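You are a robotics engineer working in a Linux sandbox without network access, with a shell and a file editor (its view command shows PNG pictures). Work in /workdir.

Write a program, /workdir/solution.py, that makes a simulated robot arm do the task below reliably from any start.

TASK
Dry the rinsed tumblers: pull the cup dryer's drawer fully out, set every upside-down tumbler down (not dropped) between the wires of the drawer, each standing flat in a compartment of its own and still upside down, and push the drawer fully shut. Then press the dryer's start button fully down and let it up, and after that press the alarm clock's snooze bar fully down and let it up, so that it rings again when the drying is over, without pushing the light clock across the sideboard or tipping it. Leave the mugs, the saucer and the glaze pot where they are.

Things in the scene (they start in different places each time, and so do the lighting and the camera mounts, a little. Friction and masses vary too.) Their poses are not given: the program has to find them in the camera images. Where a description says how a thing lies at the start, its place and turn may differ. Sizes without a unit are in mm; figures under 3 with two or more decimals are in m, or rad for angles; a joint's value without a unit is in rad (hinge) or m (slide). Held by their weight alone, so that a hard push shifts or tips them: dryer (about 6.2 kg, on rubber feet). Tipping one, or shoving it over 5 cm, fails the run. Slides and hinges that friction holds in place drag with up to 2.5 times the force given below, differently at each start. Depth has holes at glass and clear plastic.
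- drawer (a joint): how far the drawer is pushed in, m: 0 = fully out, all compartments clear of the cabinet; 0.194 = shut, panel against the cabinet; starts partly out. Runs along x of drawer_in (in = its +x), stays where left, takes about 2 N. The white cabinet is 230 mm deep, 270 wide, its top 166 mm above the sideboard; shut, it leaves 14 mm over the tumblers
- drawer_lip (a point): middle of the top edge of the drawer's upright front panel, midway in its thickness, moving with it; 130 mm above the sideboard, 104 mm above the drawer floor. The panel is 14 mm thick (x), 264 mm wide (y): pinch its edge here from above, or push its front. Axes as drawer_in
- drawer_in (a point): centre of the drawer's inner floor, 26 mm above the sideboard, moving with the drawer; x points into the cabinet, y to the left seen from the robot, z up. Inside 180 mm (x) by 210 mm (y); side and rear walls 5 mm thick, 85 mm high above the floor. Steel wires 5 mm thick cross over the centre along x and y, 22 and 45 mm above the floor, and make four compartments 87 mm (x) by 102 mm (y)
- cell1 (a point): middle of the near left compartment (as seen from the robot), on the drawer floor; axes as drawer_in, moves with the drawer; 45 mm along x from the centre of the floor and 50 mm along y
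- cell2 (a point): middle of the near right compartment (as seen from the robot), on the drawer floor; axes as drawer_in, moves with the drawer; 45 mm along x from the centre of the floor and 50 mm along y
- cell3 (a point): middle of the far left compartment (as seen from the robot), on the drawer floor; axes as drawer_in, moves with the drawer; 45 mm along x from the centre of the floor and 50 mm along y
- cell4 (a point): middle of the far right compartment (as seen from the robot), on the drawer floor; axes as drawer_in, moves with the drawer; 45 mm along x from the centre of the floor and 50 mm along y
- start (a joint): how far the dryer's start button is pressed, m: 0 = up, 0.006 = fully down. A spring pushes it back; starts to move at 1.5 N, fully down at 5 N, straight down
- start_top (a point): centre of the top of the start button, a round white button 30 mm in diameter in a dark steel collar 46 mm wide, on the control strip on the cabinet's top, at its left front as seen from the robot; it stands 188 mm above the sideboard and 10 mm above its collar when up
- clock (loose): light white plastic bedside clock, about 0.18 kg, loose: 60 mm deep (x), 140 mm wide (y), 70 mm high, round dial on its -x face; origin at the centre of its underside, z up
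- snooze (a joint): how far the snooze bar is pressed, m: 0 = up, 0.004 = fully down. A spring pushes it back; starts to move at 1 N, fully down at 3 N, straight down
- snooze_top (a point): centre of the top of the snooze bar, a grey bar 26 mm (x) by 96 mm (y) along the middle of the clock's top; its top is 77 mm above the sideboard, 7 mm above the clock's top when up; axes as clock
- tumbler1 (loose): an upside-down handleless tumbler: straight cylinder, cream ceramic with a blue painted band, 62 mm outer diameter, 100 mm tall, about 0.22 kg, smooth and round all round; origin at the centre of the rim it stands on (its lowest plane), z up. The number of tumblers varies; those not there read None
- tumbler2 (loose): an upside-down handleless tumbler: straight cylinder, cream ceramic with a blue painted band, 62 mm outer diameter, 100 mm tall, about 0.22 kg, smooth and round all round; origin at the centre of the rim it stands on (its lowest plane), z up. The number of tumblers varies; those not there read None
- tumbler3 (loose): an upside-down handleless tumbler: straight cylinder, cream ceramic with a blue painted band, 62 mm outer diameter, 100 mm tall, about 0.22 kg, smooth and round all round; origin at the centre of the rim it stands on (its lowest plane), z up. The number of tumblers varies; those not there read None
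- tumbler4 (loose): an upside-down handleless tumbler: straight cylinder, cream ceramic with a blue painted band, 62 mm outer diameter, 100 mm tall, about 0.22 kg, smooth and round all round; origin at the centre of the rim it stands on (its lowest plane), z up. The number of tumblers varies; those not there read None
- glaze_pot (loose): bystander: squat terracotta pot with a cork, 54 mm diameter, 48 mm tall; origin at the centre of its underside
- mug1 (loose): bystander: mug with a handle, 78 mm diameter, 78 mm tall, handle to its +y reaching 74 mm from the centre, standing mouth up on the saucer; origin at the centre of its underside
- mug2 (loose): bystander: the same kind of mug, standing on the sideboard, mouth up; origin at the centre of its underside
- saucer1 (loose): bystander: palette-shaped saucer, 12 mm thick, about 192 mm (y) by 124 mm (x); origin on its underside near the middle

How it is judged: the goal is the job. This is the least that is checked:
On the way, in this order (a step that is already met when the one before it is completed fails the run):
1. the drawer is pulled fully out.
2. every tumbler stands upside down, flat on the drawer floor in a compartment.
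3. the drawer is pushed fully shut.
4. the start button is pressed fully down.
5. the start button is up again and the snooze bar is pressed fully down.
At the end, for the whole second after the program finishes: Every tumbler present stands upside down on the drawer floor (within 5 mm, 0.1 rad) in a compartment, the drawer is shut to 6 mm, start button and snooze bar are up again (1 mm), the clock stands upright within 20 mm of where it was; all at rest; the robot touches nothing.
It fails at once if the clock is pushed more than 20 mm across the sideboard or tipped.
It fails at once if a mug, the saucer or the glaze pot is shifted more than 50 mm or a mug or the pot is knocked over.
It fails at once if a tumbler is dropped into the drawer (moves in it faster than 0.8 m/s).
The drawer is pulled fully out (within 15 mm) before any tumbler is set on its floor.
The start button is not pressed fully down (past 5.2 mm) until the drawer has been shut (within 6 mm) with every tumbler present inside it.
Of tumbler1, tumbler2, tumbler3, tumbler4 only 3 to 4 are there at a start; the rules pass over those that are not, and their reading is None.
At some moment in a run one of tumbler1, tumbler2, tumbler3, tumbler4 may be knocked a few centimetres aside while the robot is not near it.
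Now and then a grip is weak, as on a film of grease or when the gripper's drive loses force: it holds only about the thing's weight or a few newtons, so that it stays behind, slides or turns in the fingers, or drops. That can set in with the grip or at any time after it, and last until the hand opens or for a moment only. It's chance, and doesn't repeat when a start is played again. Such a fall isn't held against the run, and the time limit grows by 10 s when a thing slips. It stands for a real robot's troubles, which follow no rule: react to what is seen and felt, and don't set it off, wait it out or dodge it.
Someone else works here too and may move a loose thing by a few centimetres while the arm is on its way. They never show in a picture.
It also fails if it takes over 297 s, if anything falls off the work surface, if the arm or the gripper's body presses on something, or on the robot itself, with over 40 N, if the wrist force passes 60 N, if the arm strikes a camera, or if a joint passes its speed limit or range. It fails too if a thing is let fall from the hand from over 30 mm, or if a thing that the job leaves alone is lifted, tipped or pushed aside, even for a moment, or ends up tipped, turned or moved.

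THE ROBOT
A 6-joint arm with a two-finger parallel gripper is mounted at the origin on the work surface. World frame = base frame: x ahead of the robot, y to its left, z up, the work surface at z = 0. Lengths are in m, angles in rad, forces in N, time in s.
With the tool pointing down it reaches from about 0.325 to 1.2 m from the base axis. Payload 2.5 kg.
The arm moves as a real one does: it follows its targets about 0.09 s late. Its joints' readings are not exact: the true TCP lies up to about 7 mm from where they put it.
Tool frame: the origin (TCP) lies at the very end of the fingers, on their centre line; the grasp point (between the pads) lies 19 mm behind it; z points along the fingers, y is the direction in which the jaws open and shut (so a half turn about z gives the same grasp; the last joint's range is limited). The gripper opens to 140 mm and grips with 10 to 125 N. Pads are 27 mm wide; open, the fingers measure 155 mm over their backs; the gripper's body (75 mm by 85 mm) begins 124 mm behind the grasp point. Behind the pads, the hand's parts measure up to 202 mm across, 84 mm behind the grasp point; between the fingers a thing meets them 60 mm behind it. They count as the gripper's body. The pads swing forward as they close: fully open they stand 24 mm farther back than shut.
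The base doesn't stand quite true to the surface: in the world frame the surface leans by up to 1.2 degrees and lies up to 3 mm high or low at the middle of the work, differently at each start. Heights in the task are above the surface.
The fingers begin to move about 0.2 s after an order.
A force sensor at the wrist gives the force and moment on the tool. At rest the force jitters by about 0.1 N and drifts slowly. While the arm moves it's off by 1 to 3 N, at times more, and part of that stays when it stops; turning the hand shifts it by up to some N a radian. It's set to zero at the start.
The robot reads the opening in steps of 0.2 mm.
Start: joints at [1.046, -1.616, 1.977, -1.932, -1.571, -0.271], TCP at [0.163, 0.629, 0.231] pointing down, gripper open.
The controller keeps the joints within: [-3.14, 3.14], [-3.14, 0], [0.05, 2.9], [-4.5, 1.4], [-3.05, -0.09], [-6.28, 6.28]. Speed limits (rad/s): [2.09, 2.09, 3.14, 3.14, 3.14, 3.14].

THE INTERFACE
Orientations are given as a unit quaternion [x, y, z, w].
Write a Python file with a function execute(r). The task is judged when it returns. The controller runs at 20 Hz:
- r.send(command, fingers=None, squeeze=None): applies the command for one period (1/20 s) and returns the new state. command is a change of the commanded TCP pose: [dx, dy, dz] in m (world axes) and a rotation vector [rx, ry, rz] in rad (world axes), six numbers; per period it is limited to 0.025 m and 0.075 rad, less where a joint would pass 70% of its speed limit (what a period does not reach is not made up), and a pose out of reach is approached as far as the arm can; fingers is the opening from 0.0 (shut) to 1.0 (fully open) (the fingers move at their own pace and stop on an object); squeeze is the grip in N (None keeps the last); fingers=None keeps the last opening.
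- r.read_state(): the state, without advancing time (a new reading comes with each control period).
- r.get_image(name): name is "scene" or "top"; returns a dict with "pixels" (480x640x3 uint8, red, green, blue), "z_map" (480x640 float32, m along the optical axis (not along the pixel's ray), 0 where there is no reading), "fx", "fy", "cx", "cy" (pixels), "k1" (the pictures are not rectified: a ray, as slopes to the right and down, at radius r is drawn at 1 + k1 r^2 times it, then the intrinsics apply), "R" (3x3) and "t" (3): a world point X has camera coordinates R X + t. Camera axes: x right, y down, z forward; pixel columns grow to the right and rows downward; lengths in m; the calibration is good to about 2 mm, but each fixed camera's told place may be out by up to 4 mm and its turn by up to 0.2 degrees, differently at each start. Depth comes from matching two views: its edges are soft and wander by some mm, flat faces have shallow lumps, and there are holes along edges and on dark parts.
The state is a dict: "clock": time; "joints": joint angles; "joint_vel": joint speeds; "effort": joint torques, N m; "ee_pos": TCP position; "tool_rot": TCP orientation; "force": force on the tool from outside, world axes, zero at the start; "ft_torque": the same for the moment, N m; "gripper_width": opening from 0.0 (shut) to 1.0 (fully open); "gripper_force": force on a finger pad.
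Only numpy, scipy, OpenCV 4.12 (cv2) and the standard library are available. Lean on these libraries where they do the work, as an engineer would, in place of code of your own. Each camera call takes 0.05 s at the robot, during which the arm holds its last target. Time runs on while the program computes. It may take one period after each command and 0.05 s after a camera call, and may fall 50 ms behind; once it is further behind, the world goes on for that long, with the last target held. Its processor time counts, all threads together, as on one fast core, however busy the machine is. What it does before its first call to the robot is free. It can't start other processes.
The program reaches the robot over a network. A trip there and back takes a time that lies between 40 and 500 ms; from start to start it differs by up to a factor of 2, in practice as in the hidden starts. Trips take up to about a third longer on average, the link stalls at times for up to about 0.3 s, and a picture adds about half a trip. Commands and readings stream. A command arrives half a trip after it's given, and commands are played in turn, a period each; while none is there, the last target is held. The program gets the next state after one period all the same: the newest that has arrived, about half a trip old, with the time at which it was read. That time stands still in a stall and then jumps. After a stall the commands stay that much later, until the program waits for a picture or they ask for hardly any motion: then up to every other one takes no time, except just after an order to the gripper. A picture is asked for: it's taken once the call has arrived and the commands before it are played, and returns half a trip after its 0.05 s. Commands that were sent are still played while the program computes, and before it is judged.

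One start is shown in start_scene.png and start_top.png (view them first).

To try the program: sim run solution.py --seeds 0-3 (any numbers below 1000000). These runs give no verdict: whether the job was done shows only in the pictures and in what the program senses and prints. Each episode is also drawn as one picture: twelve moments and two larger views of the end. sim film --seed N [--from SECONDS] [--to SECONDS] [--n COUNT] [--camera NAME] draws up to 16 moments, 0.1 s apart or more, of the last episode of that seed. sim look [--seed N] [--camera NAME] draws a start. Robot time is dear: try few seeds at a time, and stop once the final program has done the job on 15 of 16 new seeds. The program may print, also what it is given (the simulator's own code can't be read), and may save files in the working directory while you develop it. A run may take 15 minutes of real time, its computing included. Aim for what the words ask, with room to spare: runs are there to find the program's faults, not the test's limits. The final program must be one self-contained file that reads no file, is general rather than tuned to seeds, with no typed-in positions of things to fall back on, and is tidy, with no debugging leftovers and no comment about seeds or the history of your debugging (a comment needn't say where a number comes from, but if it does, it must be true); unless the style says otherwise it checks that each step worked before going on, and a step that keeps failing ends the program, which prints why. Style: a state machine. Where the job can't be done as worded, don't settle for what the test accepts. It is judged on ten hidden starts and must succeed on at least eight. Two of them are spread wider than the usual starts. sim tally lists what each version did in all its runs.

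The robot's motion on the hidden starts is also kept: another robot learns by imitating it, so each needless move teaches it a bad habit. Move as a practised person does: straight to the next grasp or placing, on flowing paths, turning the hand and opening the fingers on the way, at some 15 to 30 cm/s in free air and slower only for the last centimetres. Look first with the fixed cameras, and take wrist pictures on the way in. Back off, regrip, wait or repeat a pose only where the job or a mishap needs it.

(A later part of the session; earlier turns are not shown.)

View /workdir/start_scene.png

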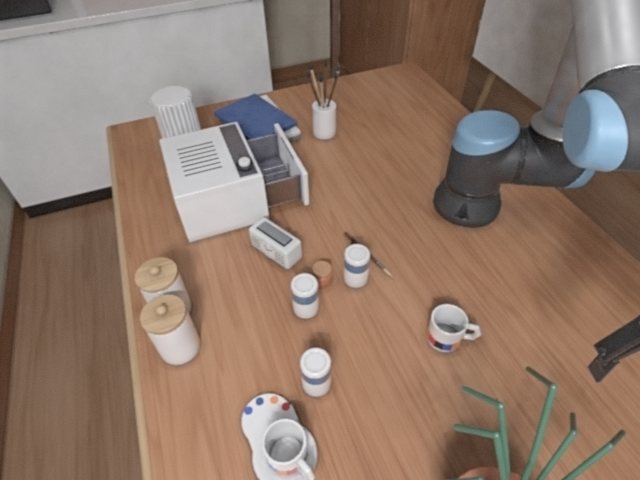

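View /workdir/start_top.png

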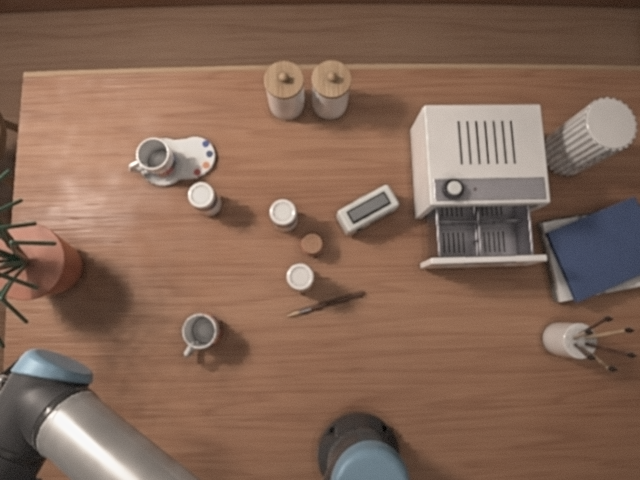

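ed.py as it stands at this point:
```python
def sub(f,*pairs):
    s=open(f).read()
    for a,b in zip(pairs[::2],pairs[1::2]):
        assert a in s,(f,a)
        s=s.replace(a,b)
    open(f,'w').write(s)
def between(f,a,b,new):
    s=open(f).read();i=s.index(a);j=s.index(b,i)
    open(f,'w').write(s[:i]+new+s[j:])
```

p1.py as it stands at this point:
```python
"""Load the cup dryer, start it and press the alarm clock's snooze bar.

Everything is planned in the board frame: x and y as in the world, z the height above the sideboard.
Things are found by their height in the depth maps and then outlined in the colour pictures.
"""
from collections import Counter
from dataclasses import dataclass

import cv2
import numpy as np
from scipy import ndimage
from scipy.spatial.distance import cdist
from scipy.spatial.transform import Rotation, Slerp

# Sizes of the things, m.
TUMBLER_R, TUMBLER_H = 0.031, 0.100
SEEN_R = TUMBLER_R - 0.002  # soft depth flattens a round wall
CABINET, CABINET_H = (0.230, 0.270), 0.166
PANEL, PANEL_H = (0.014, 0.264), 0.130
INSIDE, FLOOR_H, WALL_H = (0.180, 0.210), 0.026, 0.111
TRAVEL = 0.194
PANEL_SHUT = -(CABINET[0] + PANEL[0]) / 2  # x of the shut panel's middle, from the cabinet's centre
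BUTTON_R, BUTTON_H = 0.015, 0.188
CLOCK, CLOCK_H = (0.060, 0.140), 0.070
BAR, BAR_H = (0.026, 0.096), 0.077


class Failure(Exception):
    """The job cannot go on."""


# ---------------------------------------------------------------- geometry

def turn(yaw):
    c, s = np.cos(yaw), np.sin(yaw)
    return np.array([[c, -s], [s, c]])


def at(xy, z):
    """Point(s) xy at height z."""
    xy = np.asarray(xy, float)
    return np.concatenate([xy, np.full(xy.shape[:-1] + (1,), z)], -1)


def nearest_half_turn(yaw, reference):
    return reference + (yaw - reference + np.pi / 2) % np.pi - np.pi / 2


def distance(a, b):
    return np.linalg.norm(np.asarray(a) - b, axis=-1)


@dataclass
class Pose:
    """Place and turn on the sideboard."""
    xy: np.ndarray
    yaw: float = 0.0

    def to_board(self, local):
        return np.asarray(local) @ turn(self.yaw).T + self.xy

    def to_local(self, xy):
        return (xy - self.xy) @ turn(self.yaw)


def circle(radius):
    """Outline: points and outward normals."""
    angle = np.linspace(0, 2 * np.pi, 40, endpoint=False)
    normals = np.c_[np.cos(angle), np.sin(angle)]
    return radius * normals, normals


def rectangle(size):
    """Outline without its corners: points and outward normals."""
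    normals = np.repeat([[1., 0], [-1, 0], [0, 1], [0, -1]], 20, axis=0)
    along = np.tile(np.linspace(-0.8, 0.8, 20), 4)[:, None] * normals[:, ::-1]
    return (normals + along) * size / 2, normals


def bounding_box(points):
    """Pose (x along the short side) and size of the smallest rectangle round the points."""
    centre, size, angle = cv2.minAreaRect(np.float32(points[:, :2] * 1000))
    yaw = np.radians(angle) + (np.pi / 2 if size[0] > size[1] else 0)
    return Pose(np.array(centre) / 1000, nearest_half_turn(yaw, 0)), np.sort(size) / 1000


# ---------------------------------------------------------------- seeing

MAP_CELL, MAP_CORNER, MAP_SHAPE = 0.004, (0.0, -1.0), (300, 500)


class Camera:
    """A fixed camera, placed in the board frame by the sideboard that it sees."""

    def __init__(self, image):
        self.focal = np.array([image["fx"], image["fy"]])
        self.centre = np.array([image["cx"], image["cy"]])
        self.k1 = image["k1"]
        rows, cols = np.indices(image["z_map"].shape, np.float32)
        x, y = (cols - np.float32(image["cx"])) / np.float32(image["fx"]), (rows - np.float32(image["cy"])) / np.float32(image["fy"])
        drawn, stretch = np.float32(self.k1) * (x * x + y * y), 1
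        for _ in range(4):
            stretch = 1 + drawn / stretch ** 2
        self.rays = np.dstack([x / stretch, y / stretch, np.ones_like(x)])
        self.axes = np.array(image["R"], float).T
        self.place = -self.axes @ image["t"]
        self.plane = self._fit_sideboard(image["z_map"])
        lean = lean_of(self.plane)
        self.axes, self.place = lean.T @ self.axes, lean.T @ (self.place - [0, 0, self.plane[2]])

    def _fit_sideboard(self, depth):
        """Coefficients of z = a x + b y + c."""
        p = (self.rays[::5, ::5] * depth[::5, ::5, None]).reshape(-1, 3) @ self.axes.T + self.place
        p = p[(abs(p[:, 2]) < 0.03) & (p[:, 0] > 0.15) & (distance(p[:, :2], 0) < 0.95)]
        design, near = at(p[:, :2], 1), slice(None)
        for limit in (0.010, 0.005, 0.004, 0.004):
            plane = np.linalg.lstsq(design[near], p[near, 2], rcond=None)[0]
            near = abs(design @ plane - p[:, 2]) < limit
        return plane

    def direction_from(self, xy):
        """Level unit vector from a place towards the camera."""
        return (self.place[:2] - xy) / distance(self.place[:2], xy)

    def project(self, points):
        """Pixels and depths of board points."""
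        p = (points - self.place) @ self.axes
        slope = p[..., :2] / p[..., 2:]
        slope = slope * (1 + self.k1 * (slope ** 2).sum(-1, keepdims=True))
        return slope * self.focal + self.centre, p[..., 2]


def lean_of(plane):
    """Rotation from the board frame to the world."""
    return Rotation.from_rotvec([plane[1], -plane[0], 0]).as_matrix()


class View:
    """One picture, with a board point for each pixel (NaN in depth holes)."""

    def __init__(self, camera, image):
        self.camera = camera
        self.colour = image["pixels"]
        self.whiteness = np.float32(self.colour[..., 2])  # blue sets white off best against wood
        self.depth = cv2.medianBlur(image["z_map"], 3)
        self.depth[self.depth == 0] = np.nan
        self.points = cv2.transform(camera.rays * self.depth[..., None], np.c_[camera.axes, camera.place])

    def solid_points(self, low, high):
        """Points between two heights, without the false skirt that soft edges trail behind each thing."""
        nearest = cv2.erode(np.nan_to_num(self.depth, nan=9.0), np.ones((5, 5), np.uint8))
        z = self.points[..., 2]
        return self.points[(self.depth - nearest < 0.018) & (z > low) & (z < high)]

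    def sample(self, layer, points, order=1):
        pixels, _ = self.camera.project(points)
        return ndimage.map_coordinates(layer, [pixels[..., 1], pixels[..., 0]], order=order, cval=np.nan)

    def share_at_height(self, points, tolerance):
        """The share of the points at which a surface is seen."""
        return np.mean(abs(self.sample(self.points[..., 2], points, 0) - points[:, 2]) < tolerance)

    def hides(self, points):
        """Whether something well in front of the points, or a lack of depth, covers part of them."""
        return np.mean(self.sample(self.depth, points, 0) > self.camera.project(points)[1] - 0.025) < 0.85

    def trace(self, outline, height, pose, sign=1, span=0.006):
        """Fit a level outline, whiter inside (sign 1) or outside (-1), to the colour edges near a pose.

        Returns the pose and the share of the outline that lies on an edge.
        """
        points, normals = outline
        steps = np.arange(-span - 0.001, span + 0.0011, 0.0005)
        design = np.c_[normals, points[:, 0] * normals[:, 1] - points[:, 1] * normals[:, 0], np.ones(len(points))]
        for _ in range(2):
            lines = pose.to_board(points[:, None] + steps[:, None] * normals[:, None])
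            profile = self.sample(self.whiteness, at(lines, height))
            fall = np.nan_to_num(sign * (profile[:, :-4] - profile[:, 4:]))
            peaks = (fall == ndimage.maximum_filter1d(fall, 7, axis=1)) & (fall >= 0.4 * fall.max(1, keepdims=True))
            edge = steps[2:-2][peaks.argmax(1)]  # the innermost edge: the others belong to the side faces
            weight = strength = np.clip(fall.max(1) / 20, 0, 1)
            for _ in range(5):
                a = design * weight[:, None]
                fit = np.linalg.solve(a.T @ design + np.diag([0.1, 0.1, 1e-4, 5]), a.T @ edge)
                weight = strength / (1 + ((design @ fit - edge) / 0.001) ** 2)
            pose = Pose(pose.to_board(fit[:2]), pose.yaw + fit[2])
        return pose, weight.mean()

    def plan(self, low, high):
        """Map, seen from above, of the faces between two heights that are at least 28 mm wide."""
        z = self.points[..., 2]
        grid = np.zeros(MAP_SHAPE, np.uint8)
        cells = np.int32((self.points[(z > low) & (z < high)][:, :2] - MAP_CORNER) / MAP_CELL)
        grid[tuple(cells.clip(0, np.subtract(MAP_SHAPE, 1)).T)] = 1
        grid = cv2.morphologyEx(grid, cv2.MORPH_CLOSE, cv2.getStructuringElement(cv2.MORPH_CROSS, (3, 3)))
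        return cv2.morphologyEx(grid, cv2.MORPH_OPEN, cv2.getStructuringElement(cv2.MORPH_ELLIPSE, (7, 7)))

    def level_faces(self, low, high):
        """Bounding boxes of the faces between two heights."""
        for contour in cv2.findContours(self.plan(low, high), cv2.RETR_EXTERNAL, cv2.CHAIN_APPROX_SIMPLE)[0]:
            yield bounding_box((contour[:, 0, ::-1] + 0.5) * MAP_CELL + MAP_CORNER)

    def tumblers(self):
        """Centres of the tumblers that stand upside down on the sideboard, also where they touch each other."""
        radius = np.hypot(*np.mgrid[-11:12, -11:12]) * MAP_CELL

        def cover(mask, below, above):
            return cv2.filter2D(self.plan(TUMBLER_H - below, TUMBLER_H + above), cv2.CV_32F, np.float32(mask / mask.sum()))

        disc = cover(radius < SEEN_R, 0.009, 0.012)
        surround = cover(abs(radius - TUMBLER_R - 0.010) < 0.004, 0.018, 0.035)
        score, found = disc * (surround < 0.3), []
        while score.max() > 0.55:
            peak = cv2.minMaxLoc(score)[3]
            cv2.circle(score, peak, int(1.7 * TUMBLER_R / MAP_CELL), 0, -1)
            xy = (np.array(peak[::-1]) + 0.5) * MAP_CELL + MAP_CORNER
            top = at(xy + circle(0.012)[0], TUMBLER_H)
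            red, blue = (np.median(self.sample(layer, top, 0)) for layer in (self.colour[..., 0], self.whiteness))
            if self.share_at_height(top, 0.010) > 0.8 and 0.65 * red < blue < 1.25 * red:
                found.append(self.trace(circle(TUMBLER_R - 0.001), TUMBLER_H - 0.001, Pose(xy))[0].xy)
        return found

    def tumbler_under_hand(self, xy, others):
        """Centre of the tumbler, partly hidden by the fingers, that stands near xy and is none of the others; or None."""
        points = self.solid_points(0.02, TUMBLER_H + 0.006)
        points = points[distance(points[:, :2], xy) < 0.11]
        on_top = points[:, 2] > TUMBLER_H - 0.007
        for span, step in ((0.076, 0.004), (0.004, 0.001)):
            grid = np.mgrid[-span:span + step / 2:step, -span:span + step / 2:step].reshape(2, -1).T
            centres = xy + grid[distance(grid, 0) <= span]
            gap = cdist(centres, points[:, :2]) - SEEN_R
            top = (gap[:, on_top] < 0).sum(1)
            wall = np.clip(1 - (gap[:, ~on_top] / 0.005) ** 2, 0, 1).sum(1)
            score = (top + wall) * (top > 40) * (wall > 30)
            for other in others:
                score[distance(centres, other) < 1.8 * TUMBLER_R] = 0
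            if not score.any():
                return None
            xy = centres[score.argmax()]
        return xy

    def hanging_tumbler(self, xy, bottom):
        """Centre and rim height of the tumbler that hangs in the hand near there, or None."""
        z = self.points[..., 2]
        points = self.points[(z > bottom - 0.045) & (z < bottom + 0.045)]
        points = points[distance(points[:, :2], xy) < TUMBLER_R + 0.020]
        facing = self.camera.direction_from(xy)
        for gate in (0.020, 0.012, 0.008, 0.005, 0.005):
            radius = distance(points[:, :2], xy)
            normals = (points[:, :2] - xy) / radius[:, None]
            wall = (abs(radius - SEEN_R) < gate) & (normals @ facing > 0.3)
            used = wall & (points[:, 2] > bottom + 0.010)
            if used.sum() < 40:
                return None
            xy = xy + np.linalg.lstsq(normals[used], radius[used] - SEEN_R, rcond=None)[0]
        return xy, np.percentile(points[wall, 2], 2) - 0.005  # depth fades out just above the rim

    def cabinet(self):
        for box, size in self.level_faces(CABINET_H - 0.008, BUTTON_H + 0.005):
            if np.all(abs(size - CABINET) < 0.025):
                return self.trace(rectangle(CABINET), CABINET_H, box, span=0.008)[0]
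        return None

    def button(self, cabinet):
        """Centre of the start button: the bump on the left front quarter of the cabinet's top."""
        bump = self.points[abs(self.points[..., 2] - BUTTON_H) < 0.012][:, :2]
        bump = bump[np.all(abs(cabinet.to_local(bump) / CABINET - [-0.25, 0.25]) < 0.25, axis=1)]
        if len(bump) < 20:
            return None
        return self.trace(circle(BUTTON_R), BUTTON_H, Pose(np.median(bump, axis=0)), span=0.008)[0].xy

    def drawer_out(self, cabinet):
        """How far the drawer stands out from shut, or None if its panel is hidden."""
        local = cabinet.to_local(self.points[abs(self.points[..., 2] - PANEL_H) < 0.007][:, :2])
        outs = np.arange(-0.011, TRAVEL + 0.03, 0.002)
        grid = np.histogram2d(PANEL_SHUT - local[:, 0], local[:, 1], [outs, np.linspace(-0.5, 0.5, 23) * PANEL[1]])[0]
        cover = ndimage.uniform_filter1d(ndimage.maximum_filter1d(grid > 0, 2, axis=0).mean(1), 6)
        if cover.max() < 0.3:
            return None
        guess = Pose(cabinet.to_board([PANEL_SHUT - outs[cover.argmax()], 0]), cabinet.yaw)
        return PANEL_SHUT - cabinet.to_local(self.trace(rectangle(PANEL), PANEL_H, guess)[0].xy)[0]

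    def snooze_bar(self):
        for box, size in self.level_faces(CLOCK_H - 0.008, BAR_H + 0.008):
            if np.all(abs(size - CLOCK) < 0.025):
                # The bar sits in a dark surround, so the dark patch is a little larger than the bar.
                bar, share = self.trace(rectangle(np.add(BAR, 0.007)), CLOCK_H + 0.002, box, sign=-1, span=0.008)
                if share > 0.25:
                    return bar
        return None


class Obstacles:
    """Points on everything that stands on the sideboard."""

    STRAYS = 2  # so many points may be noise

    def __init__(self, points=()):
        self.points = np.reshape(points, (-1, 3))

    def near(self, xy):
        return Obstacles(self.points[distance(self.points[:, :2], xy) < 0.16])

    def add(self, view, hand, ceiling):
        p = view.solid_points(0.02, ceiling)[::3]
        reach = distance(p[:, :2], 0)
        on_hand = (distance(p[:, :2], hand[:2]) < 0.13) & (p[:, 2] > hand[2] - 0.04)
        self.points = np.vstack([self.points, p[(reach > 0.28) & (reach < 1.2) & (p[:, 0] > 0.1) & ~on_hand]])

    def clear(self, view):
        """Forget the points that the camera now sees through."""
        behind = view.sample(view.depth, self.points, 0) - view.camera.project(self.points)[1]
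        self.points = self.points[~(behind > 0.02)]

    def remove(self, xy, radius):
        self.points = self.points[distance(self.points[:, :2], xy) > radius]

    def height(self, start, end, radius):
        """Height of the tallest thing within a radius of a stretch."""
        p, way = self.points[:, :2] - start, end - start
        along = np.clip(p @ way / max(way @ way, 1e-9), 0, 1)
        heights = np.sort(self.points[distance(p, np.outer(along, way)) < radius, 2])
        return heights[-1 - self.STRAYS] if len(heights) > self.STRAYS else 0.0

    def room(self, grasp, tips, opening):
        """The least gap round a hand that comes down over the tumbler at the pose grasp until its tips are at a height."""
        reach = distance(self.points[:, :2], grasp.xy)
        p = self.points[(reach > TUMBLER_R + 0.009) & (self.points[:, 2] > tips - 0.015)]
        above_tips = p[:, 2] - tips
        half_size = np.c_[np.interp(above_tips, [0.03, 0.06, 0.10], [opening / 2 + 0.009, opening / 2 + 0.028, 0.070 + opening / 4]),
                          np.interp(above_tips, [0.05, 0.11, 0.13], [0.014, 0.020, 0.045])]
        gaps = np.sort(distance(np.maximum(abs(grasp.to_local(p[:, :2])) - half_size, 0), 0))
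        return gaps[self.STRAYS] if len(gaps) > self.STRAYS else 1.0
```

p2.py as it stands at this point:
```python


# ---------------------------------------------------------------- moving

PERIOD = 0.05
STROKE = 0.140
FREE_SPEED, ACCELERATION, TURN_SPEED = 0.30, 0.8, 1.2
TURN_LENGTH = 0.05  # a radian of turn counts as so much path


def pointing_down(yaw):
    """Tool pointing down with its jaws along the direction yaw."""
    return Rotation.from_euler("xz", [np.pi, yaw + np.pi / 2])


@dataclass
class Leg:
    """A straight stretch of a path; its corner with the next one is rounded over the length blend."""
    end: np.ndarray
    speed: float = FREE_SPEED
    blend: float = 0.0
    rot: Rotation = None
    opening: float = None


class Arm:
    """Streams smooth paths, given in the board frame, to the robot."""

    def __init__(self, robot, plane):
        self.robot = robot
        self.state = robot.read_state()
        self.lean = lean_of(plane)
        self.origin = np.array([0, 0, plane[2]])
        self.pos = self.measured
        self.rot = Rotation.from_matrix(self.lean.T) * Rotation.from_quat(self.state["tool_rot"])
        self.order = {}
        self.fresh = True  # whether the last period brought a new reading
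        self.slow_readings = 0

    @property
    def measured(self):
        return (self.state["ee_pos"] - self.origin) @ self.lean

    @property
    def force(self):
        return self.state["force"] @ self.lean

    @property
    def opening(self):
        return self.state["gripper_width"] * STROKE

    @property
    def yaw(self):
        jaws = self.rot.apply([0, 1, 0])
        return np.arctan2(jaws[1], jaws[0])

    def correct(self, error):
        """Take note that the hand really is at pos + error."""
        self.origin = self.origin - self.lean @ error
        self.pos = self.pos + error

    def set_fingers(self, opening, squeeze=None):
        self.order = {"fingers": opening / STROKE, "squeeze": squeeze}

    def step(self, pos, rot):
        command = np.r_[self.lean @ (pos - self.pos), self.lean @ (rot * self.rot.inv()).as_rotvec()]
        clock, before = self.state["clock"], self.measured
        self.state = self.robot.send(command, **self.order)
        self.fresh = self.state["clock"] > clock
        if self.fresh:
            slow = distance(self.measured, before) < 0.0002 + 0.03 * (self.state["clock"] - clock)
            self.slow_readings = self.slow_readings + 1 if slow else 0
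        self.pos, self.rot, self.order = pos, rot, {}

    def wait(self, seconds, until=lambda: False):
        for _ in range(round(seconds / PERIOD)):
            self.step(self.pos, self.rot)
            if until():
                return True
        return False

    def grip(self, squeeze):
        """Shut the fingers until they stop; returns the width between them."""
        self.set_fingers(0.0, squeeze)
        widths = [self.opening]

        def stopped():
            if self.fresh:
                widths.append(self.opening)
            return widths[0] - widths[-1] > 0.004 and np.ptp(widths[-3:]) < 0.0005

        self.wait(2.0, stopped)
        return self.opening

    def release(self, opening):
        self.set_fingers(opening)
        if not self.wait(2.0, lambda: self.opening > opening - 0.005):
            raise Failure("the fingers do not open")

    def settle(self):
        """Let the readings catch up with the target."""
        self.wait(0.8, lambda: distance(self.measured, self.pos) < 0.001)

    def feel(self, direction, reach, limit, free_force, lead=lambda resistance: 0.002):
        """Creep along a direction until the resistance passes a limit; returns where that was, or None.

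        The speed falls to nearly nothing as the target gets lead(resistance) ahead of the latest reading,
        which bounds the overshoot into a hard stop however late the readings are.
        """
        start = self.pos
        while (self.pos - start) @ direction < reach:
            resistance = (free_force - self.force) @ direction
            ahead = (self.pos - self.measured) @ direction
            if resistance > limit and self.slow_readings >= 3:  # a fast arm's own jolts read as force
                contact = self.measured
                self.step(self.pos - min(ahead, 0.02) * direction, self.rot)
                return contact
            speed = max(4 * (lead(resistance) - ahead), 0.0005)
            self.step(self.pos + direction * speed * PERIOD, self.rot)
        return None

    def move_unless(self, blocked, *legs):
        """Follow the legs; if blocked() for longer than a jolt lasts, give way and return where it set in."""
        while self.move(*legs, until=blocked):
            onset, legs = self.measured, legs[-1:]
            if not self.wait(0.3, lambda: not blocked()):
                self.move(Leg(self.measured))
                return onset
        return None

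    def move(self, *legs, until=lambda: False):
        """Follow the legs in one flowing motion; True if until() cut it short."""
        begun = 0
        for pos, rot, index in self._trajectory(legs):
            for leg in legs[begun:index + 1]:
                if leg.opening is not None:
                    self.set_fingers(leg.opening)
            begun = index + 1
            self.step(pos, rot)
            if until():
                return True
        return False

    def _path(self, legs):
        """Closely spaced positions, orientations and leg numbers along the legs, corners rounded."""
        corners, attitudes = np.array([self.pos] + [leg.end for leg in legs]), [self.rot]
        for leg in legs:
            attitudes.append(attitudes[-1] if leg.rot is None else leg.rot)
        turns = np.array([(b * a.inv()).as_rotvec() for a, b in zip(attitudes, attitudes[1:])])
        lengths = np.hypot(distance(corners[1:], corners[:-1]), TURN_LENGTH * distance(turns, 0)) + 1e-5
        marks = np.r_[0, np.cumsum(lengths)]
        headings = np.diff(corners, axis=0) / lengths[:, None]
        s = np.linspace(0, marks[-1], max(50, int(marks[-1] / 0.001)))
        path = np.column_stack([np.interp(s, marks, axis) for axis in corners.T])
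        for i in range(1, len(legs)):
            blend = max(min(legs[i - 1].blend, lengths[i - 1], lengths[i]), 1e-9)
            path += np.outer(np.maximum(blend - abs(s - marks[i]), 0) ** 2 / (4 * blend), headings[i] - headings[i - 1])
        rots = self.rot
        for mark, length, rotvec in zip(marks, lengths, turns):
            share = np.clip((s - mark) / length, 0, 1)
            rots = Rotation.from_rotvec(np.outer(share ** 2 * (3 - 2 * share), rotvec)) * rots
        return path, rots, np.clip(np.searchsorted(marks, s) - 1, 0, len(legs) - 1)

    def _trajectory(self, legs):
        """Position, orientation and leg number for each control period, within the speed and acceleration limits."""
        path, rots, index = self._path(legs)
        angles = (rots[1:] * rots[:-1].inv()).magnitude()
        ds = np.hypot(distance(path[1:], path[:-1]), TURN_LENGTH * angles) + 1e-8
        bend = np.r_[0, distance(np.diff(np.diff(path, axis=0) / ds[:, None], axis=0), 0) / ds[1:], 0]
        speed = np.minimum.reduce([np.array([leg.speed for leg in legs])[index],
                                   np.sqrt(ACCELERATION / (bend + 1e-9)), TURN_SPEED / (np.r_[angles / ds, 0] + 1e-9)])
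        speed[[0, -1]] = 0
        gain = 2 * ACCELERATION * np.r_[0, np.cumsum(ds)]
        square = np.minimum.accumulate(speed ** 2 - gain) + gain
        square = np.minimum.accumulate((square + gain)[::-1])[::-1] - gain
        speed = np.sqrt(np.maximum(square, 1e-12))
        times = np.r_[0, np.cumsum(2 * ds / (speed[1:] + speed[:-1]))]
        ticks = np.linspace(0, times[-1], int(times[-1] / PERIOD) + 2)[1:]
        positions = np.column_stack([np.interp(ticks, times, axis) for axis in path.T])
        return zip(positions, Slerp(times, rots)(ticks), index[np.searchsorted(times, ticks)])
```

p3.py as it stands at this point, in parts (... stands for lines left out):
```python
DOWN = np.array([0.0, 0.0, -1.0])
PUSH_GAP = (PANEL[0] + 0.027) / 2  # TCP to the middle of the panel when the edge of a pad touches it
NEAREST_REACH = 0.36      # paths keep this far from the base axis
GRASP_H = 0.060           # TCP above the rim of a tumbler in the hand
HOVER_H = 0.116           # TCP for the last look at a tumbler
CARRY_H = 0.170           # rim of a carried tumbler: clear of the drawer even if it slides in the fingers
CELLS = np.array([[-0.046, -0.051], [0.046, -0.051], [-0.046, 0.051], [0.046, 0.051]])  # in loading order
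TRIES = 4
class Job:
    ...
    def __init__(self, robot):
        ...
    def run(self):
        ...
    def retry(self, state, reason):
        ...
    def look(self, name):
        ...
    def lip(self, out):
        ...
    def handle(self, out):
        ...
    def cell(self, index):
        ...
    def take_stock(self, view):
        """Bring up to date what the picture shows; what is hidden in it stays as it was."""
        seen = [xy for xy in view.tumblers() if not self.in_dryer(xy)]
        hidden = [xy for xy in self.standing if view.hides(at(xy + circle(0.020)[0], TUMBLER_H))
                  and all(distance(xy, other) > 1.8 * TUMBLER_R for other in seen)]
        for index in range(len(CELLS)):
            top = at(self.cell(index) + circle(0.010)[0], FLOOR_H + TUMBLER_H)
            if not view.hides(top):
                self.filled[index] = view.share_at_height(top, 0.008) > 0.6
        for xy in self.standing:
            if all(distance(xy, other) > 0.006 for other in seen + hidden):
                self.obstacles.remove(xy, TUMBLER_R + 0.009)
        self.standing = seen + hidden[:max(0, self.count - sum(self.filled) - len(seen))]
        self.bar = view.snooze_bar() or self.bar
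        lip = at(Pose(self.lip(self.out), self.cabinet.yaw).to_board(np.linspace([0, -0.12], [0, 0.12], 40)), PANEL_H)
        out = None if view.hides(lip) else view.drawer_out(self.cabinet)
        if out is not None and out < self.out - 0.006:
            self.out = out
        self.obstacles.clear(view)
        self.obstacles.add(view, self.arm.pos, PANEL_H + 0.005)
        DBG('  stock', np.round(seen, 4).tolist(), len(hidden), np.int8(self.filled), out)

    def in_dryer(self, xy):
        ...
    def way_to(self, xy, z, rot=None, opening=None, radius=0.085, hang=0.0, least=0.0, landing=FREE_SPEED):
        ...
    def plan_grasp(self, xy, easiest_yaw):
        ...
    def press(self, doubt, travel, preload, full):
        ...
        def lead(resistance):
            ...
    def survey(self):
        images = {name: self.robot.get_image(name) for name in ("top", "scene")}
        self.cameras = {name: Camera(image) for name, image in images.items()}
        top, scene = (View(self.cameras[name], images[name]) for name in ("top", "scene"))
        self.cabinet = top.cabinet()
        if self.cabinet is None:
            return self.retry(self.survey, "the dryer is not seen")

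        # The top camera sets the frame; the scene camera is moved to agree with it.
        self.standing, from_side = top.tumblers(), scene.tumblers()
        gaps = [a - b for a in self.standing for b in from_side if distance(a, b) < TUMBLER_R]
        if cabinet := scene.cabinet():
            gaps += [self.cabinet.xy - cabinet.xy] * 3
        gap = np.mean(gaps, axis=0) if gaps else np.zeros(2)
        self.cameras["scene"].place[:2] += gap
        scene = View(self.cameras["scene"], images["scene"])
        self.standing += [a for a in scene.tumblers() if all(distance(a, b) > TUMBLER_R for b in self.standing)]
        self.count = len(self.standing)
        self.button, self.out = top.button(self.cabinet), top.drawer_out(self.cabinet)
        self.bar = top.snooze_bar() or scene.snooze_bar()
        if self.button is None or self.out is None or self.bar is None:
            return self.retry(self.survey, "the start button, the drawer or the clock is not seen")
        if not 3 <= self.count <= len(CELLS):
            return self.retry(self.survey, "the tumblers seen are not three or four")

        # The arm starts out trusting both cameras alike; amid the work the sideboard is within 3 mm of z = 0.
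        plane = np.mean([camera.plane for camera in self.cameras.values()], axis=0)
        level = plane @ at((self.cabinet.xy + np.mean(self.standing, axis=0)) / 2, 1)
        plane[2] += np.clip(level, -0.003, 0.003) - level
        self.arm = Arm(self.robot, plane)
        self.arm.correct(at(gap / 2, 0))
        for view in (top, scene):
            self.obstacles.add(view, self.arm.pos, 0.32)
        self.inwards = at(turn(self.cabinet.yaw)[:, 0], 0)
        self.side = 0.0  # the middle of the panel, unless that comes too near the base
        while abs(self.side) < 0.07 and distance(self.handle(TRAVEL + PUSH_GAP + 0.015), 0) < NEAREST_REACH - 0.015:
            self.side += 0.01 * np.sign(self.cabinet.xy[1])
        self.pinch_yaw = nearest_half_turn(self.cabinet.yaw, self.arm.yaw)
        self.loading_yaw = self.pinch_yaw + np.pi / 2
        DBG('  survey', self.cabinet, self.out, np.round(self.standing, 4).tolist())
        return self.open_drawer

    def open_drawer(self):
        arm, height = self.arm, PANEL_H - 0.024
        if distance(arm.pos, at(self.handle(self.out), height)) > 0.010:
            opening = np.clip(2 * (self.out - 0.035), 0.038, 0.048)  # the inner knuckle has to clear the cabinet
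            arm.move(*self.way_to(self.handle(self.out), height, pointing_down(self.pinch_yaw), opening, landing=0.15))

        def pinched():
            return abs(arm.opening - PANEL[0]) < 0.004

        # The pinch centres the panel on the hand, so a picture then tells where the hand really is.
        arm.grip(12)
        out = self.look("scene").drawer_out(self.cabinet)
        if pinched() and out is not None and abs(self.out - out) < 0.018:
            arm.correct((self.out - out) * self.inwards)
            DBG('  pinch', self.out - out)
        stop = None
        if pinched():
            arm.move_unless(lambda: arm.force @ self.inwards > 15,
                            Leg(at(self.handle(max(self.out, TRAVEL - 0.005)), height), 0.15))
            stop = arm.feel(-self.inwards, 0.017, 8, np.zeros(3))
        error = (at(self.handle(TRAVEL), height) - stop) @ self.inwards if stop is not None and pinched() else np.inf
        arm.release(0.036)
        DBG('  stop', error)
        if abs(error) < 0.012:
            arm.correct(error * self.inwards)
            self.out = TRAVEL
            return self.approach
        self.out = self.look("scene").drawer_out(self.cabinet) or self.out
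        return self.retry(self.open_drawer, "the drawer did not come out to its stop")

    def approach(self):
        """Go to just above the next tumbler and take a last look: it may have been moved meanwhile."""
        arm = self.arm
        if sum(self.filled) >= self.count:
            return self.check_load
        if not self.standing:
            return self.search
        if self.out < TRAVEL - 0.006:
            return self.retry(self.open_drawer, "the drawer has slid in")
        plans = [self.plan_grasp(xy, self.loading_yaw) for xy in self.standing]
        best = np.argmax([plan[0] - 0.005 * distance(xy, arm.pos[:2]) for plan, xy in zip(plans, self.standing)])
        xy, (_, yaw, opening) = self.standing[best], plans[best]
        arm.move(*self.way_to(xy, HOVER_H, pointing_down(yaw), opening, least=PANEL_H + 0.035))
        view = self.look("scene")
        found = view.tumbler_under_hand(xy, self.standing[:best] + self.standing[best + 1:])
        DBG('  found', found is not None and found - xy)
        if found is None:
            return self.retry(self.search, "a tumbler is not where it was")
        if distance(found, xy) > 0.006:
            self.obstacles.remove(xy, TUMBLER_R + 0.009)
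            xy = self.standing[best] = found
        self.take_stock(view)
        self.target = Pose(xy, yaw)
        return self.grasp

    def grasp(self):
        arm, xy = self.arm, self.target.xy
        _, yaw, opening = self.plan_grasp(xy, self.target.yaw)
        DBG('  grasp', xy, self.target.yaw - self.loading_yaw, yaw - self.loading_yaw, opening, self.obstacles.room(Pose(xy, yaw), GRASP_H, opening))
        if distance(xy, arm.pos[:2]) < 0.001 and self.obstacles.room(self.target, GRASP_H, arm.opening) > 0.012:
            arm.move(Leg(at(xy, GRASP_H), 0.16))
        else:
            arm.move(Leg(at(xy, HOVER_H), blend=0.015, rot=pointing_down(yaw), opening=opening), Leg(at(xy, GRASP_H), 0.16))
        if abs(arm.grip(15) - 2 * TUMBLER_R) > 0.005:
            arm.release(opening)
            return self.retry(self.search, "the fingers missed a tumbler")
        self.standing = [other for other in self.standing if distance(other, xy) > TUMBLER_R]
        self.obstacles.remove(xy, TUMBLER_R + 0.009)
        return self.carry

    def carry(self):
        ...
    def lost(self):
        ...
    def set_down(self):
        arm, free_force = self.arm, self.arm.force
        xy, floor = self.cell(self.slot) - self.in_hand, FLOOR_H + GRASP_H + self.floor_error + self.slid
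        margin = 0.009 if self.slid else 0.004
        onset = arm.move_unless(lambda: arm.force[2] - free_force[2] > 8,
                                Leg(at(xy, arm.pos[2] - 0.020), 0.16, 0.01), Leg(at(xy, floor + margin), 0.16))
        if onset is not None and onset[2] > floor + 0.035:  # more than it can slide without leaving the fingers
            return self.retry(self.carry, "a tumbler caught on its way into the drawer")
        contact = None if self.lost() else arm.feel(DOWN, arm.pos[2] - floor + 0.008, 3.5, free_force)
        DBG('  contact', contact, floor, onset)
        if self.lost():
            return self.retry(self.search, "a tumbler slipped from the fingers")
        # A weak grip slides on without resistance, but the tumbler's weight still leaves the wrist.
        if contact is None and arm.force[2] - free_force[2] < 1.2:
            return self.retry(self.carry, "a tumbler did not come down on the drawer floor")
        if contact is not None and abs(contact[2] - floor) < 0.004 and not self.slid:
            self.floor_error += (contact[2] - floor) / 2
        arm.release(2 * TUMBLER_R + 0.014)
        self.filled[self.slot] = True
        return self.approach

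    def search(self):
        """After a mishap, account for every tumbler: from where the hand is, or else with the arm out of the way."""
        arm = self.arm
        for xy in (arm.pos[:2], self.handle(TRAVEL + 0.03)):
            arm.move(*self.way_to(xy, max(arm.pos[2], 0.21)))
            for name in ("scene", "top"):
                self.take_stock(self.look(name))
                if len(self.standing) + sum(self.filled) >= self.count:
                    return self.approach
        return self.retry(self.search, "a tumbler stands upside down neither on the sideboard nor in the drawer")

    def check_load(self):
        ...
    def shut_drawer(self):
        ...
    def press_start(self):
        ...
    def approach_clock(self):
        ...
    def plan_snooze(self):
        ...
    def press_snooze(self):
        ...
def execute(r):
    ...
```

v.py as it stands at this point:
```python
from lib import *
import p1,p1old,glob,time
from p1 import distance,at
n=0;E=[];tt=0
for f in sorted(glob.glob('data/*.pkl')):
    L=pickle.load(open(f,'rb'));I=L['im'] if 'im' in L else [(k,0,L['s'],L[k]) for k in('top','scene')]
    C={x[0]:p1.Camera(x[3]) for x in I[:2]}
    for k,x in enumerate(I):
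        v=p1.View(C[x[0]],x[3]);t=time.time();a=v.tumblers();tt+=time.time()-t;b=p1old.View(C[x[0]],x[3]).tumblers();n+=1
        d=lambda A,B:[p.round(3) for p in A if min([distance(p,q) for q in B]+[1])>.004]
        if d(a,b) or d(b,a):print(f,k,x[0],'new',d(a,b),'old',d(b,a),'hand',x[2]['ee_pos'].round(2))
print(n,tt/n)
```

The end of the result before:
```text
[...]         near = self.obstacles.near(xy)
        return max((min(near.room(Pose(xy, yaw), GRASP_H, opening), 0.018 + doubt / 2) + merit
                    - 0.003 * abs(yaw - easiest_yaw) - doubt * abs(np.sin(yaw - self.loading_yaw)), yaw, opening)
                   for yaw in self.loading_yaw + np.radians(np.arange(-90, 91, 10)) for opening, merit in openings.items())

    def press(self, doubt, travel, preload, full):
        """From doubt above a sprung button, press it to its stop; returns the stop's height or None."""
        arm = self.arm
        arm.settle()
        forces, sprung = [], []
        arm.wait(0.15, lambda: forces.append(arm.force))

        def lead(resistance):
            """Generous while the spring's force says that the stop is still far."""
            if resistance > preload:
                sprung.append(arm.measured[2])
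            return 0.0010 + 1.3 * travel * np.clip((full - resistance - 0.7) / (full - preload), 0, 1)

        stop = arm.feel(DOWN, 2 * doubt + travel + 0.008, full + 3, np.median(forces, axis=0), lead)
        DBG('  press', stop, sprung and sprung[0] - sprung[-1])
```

```bash
cd /workdir; python3 - <<'E'
from ed import *
between('p1.py','        radius = np.hypot(*np.mgrid[-11','    def tumbler_under_hand','''        grid = self.plan(TUMBLER_H - 0.009, TUMBLER_H + 0.012)
        radius = np.hypot(*np.mgrid[-11:12, -11:12]) * MAP_CELL
        disc, surround = (cv2.filter2D(grid, cv2.CV_32F, np.float32(mask / mask.sum()))
                          for mask in (radius < SEEN_R, abs(radius - TUMBLER_R - 0.010) < 0.004))
        score, found = disc * (surround < 0.33), []
        while score.max() > 0.55:
            peak = cv2.minMaxLoc(score)[3]
            cv2.circle(score, peak, int(1.7 * TUMBLER_R / MAP_CELL), 0, -1)
            xy = (np.array(peak[::-1]) + 0.5) * MAP_CELL + MAP_CORNER
            if self.share_at_height(at(xy + circle(0.012)[0], TUMBLER_H), 0.010) > 0.8 and not self.lacks_band(xy):
                found.append(self.trace(circle(TUMBLER_R - 0.001), TUMBLER_H - 0.001, Pose(xy))[0].xy)
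        return found

    def lacks_band(self, xy):
        """Whether the wall of the round thing at xy is in view and has no blue band."""
        if distance(self.camera.place[:2], xy) < 0.4 * self.camera.place[2]:
            return False
        points, normals = circle(TUMBLER_R)
        side = xy + points[normals @ self.camera.direction_from(xy) > 0.5]
        wall = np.vstack([at(side, height) for height in np.arange(0.060, 0.090, 0.005)])
        return np.mean(self.sample(self.whiteness, wall, 0) > 1.15 * self.sample(self.colour[..., 0], wall, 0)) < 0.1

''')
between('p2.py','    def release(','    def settle(','''    def open_to(self, opening):
        self.set_fingers(opening)
        if not self.wait(2.0, lambda: abs(self.opening - opening) < 0.005):
            raise Failure("the fingers do not open")

''')
between('p2.py','    def move_unless(','    def move(self','''    def move_unless(self, blocked, *legs, until=lambda: False):
        """Follow the legs; if blocked() for longer than a jolt lasts, give way and return where it set in."""
        while self.move(*legs, until=lambda: blocked() or until()) and not until():
            onset, legs = self.measured, legs[-1:]
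            if not self.wait(0.3, lambda: not blocked()):
                self.move(Leg(self.measured))
                return onset
        return None

''')
between('p3.py','        if distance(xy, arm.pos[:2]) < 0.001 and','        if abs(arm.grip(15)','''        if distance(xy, arm.pos[:2]) < 0.001 and self.obstacles.room(self.target, GRASP_H, self.target_opening) > 0.012:
            yaw, opening = self.target.yaw, self.target_opening
        if abs(arm.opening - opening) > 0.005:
            arm.open_to(opening)
        arm.move(Leg(at(xy, HOVER_H), blend=0.012, rot=pointing_down(yaw)), Leg(at(xy, GRASP_H), 0.16))
''')
sub('p3.py','arm.release(','arm.open_to(','self.target = Pose(xy, yaw)','self.target, self.target_opening = Pose(xy, yaw), opening',
'Leg(at(xy, floor + margin), 0.16))','Leg(at(xy, floor + margin), 0.16),\n                                until=self.lost)',
'self.way_to(xy, max(arm.pos[2], 0.21))','self.way_to(xy, max(arm.pos[2], 0.21), opening=0.100)',
'self.cell(index) + circle(0.010)','self.cell(index) + circle(0.006)')
E
python3 v.py; cat p1.py p2.py p3.py log.py > dev.py;  sim run dev.py --seeds 18 > o.txt;  grep -v -e '  > ' -e drawn -e survey o.txt
```

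```text
data/run18064.pkl 10 scene new [] old [array([ 0.444, -0.204])] hand [ 0.52 -0.25  0.22]
data/run24496.pkl 9 scene new [] old [array([ 0.421, -0.188])] hand [ 0.32 -0.29  0.1 ]
data/run32942.pkl 3 scene new [array([0.447, 0.23 ])] old [] hand [0.45 0.23 0.12]
data/run38190.pkl 7 scene new [array([0.517, 0.287])] old [] hand [0.52 0.28 0.12]
data/run62489.pkl 7 scene new [array([0.509, 0.36 ])] old [] hand [0.51 0.35 0.12]
data/run62489.pkl 9 scene new [array([0.549, 0.043])] old [] hand [0.56 0.04 0.12]
data/run67581.pkl 1 scene new [] old [array([0.545, 0.367])] hand [0.16 0.63 0.23]
data/run67581.pkl 2 scene new [] old [array([0.544, 0.367])] hand [ 0.55 -0.21  0.11]
data/run67581.pkl 3 scene new [] old [array([0.544, 0.367])] hand [0.49 0.16 0.12]
data/run67581.pkl 4 scene new [] old [array([0.544, 0.367])] hand [ 0.51 -0.26  0.22]
data/run67581.pkl 5 scene new [array([0.565, 0.205])] old [array([0.544, 0.367])] hand [0.57 0.2  0.12]
data/run67581.pkl 6 scene new [] old [array([0.544, 0.367])] hand [ 0.6  -0.26  0.22]
data/run67581.pkl 7 scene new [] old [array([0.545, 0.366])] hand [0.55 0.36 0.12]
data/run76171.pkl 1 scene new [] old [array([0.613, 0.325]), array([0.536, 0.132]), array([0.49 , 0.383])] hand [0.16 0.63 0.23]
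data/run76171.pkl 2 scene new [] old [array([0.613, 0.325]), array([0.49 , 0.383])] hand [ 0.51 -0.23  0.11]
data/run76171.pkl 3 scene new [] old [array([0.613, 0.325]), array([0.49 , 0.384])] hand [0.52 0.07 0.17]
data/run76171.pkl 4 scene new [] old [array([0.613, 0.325]), array([0.49 , 0.383])] hand [ 0.44 -0.28  0.22]
data/run76171.pkl 5 scene new [] old [array([0.504, 0.443])] hand [0.6  0.25 0.17]
data/run76171.pkl 6 scene new [] old [array([0.504, 0.443])] hand [ 0.53 -0.29  0.22]
data/run76171.pkl 7 scene new [] old [array([0.504, 0.443])] hand [0.47 0.38 0.17]
data/run78951.pkl 3 scene new [array([0.511, 0.334]), array([0.497, 0.268])] old [] hand [0.46 0.08 0.12]
data/run78951.pkl 4 scene new [array([0.497, 0.268]), array([0.511, 0.334])] old [] hand [ 0.41 -0.32  0.22]
data/run78951.pkl 5 scene new [array([0.51 , 0.333])] old [] hand [0.6  0.36 0.12]
data/run78951.pkl 6 scene new [array([0.511, 0.334])] old [] hand [ 0.5  -0.34  0.22]
data/run78951.pkl 7 scene new [array([0.51 , 0.334])] old [] hand [ 0.5  -0.34  0.21]
data/run78951.pkl 8 top new [array([0.51 , 0.331]), array([0.496, 0.265])] old [] hand [ 0.5  -0.34  0.21]
data/run78951.pkl 9 scene new [array([0.511, 0.334])] old [] hand [ 0.33 -0.27  0.21]
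data/run78951.pkl 10 top new [array([0.496, 0.265]), array([0.51 , 0.331])] old [] hand [ 0.33 -0.27  0.21]
data/run78951.pkl 11 scene new [array([0.511, 0.334])] old [] hand [ 0.33 -0.27  0.21]
data/run78951.pkl 13 scene new [array([0.511, 0.334]), array([0.497, 0.268])] old [] hand [0.5  0.26 0.12]
data/run78951.pkl 15 scene new [array([0.515, 0.331])] old [] hand [0.51 0.33 0.12]
data/run79816.pkl 11 scene new [] old [array([ 0.412, -0.118])] hand [ 0.35 -0.23  0.1 ]
data/run80341.pkl 13 scene new [array([0.439, 0.214])] old [] hand [0.44 0.21 0.14]
data/run91010.pkl 2 scene new [] old [array([0.445, 0.464])] hand [ 0.5  -0.3   0.11]
data/s6.pkl 1 scene new [] old [array([0.613, 0.325]), array([0.536, 0.132]), array([0.49 , 0.383])] hand [0.16 0.63 0.23]
278 0.016215670023033087
seed 18: ran (70.95 s, 0.56 s of it while the program computed)
  peaks (forces smoothed over 0.04 s; joint_speed as a share of its limit): {'wrist_N': 23.24, 'joint_speed': 0.42}; upsets: ['tumbler2 knocked at 7.0 s', 'tumbler1 was moved 35 mm at 11.8 s']
  printed:
      pinch -0.0041
      stop 0.0013
      found [-0.024 -0.042]
      stock [[0.5116, 0.3319], [0.4971, 0.2655], [0.6028, 0.3678]] 1 [0 0 0 0] None
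      grasp [0.4386 0.037 ] 0.0 0.0 0.126 0.1202
    Trying again: a tumbler slipped from the fingers.
      stock [[0.4975, 0.2661], [0.5115, 0.3319], [0.603, 0.3681], [0.4389, 0.0454]] 0 [0 0 0 0] None
      found [-0.001 -0.004]
      stock [[0.5114, 0.3319], [0.6029, 0.3679], [0.4974, 0.2659], [0.4415, 0.0451]] 0 [0 0 0 0] None
      grasp [0.4389 0.0454] 0.0 0.0 0.126 0.1067
      stock [[0.4974, 0.2661], [0.6029, 0.3678], [0.5108, 0.331]] 0 [0 0 0 0] 0.1953
      hang -0.0005 0.0065 -0.0024
      contact [ 0.4126 -0.3211  0.087 ] 0.086 None
      found [ 0.001 -0.003]
      stock [[0.5107, 0.331]] 1 [1 0 0 0] None
      grasp [0.6029 0.3678] 0.0 0.0 0.126 0.0447
      stock [[0.5112, 0.3317]] 0 [1 0 0 0] 0.1949
      hang -0.0009 -0.0005 -0.0033
      contact [ 0.5046 -0.3302  0.0876] 0.0865 None
      found [-0.002 -0.003]
      stock [[0.5114, 0.3319]] 0 [1 1 0 0] 0.195
      grasp [0.5112 0.3317] 1.0472 1.0472 0.126 0.0206
      stock [[0.4976, 0.2664]] 0 [1 1 0 0] None
      hang 0.0009 -0.0018 -0.0014
      contact [ 0.4211 -0.2195  0.0874] 0.087 None
      found [ 0.    -0.003]
      stock [[0.5002, 0.266]] 0 [1 1 1 0] None
      grasp [0.4976 0.2664] 0.0 0.0 0.126 0.0919
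      stock [] 0 [1 1 1 0] 0.1946
      hang -0.0025 0.0019 0.0007
      contact [ 0.516  -0.2287  0.0872] 0.0872 None
      stock [] 0 [1 1 1 1] 0.1947
      shut -0.0015
      press [ 0.6077 -0.2035  0.1897] 0.0053
      press [0.6625 0.1557 0.0717] 0.0035
    Done.
    log 78951
1 run
```

```bash
cd /workdir; python3 - <<'E'
from ed import *
sub('p1.py',' and not self.lacks_band(xy)','')
between('p1.py','    def lacks_band','    def tumbler_under_hand','''    def shows_band(self, xy):
        """Whether part of the wall of the round thing at xy is clearly bluer than its top."""
        def blueness(points):
            return self.sample(self.whiteness, points, 0) / (self.sample(np.float32(self.colour[..., 0]), points, 0) + 1)

        points, normals = circle(TUMBLER_R)
        side = xy + points[normals @ self.camera.direction_from(xy) > 0.5]
        wall = np.vstack([at(side, height) for height in np.arange(0.060, 0.090, 0.005)])
        return np.mean(blueness(wall) > 1.2 * np.median(blueness(at(xy + points / 2, TUMBLER_H)))) > 0.15

''')
sub('p3.py','''        self.standing += [a for a in scene.tumblers() if all(distance(a, b) > TUMBLER_R for b in self.standing)]
''','''        self.standing += [a for a in scene.tumblers()
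                          if all(distance(a, b) > TUMBLER_R for b in self.standing) and scene.shows_band(a)]
''','''        seen = [xy for xy in view.tumblers() if not self.in_dryer(xy)]
''','''        seen = [xy for xy in view.tumblers() if not self.in_dryer(xy)
                and (self.other_things.height(xy, xy, 0.025) < 0.06 or view.shows_band(xy))]
''','''        self.inwards = at(''','''        self.other_things = Obstacles(self.obstacles.points)
        for xy in self.standing:
            self.other_things.remove(xy)
        self.inwards = at(''',', TUMBLER_R + 0.009)',')')
sub('p1.py','''    def remove(self, xy, radius):
        self.points = self.points[distance(self.points[:, :2], xy) > radius]''','''    def remove(self, xy):
        """Forget the tumbler at xy."""
        self.points = self.points[distance(self.points[:, :2], xy) > self.TUMBLER_SPREAD]''',
'''may be noise
''','''may be noise
    TUMBLER_SPREAD = TUMBLER_R + 0.009
''','(reach > TUMBLER_R + 0.009)','(reach > self.TUMBLER_SPREAD)')
E
cat p1.py p2.py p3.py > t.py; cat >> t.py <<'E'
def DBG(*a):pass
import glob,pickle
for f in sorted(glob.glob('data/*.pkl')):
    L=pickle.load(open(f,'rb'));I=L['im'] if 'im' in L else [(k,0,L['s'],L[k]) for k in('top','scene')]
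    class R:
        def get_image(s,n):return I[n=='scene'][3]
        def read_state(s):return I[0][2]
    j=Job(R());j.survey();j.out=TRAVEL;o=[]
    v=View(j.cameras['scene'],I[1][3]);b=[int(v.shows_band(t)) for t in j.standing]
    for x in I[3:-1]:
        j.arm.pos=x[2]['ee_pos'];j.take_stock(View(j.cameras[x[0]],x[3]));o.append(f'{len(j.standing)}+{sum(j.filled)}'+('!' if any(t[1]<-.1 for t in j.standing) else ''))
    print(f,j.count,b,j.side,*o)
E
python3 t.py
```

```text
data/run18064.pkl 4 [1, 1, 0, 1] 0.0 4+0 3+0 3+1 2+1 2+2 1+2 1+3 0+3 0+4
data/run22473.pkl 3 [1, 0, 1] 0.0 3+0 2+0 2+1 1+1 1+2 1+2 1+2 1+2 0+2 0+3
data/run24496.pkl 3 [1, 1, 1] 0.0 3+0 2+0 2+1 1+1 1+2 0+2 0+3
data/run32942.pkl 3 [0, 1, 1] 0.0 3+0 2+0 2+0 1+1 1+2 0+2 0+3
data/run35434.pkl 4 [1, 1, 1, 0] 0.0 4+0 3+0 3+1 2+1 2+1 1+2 1+3 0+3 0+4
data/run38190.pkl 3 [1, 1, 1] 0.0 3+0 2+0 2+1 1+1 1+2 0+2 0+3
data/run42789.pkl 4 [1, 1, 0, 1] 0.0 4+0 3+0 3+1 2+1 2+2 1+2 1+3 0+3 0+4
data/run48135.pkl 4 [1, 1, 1, 0] 0.0 4+0 3+0 3+1 2+1 2+2 1+2 1+2 0+3 0+4
data/run48240.pkl 4 [1, 0, 1, 1] 0.0 4+0 3+0 3+1 2+1 2+1 1+2 1+3 0+3 0+4
data/run57954.pkl 3 [1, 1, 1] 0.0 3+0 2+0 2+1 1+1 1+2 0+2 0+3
data/run62489.pkl 4 [1, 1, 1, 1] 0.0 4+0 3+0 3+0 2+1 2+2 1+2 1+3 0+3 0+4 0+4
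data/run67581.pkl 3 [0, 1, 0] 0.0 3+0 2+0 2+1 1+1 1+2 0+2 0+3
data/run67818.pkl 4 [1, 1, 1, 1] 0.0 4+0 3+0 3+1 2+1 2+1 1+2
data/run71952.pkl 4 [1, 1, 1, 1] 0.0 4+0 3+0 3+0 2+1 2+2 1+2 1+3 0+3 0+4
data/run76171.pkl 3 [0, 0, 0] 0.0 3+0 2+0 2+0 1+1 1+2 0+2 0+3
data/run78951.pkl 4 [0, 1, 1, 1] 0.0 4+0 4+0 4+0 3+0 3+0 2+1 2+2 1+2 1+3 0+3 0+4
data/run79816.pkl 4 [1, 1, 1, 1] 0.0 4+0 3+0 3+0 2+1 2+2 1+2 1+3 0+3 0+4
data/run80341.pkl 4 [1, 1, 0, 1] 0.0 4+0 4+0 4+0 4+0 4+0 3+0 3+0 3+0 3+0 3+1 3+1 2+1 2+1 2+1
data/run85677.pkl 3 [0, 0, 1] 0.0 3+0 2+0 2+0 1+1 1+2 0+2 0+3
data/run91010.pkl 3 [0, 1, 1] 0.0 3+0 2+0 2+0 1+1 1+2 0+2 0+3
data/s0.pkl 4 [1, 1, 0, 1] 0.0
data/s1.pkl 4 [1, 1, 1, 1] 0.0
data/s10.pkl 3 [0, 0, 1] 0.0
data/s11.pkl 4 [1, 1, 0, 1] 0.0
data/s2.pkl 4 [1, 1, 1, 1] 0.0
data/s3.pkl 3 [1, 1, 1] 0.0
data/s4.pkl 3 [0, 1, 1] 0.0
data/s5.pkl 4 [1, 1, 0, 1] 0.0
data/s6.pkl 3 [0, 0, 0] 0.0
data/s7.pkl 4 [1, 1, 1, 1] 0.0
data/s8.pkl 4 [1, 1, 1, 0] 0.0
data/s9.pkl 4 [1, 0, 1, 1] 0.0
```

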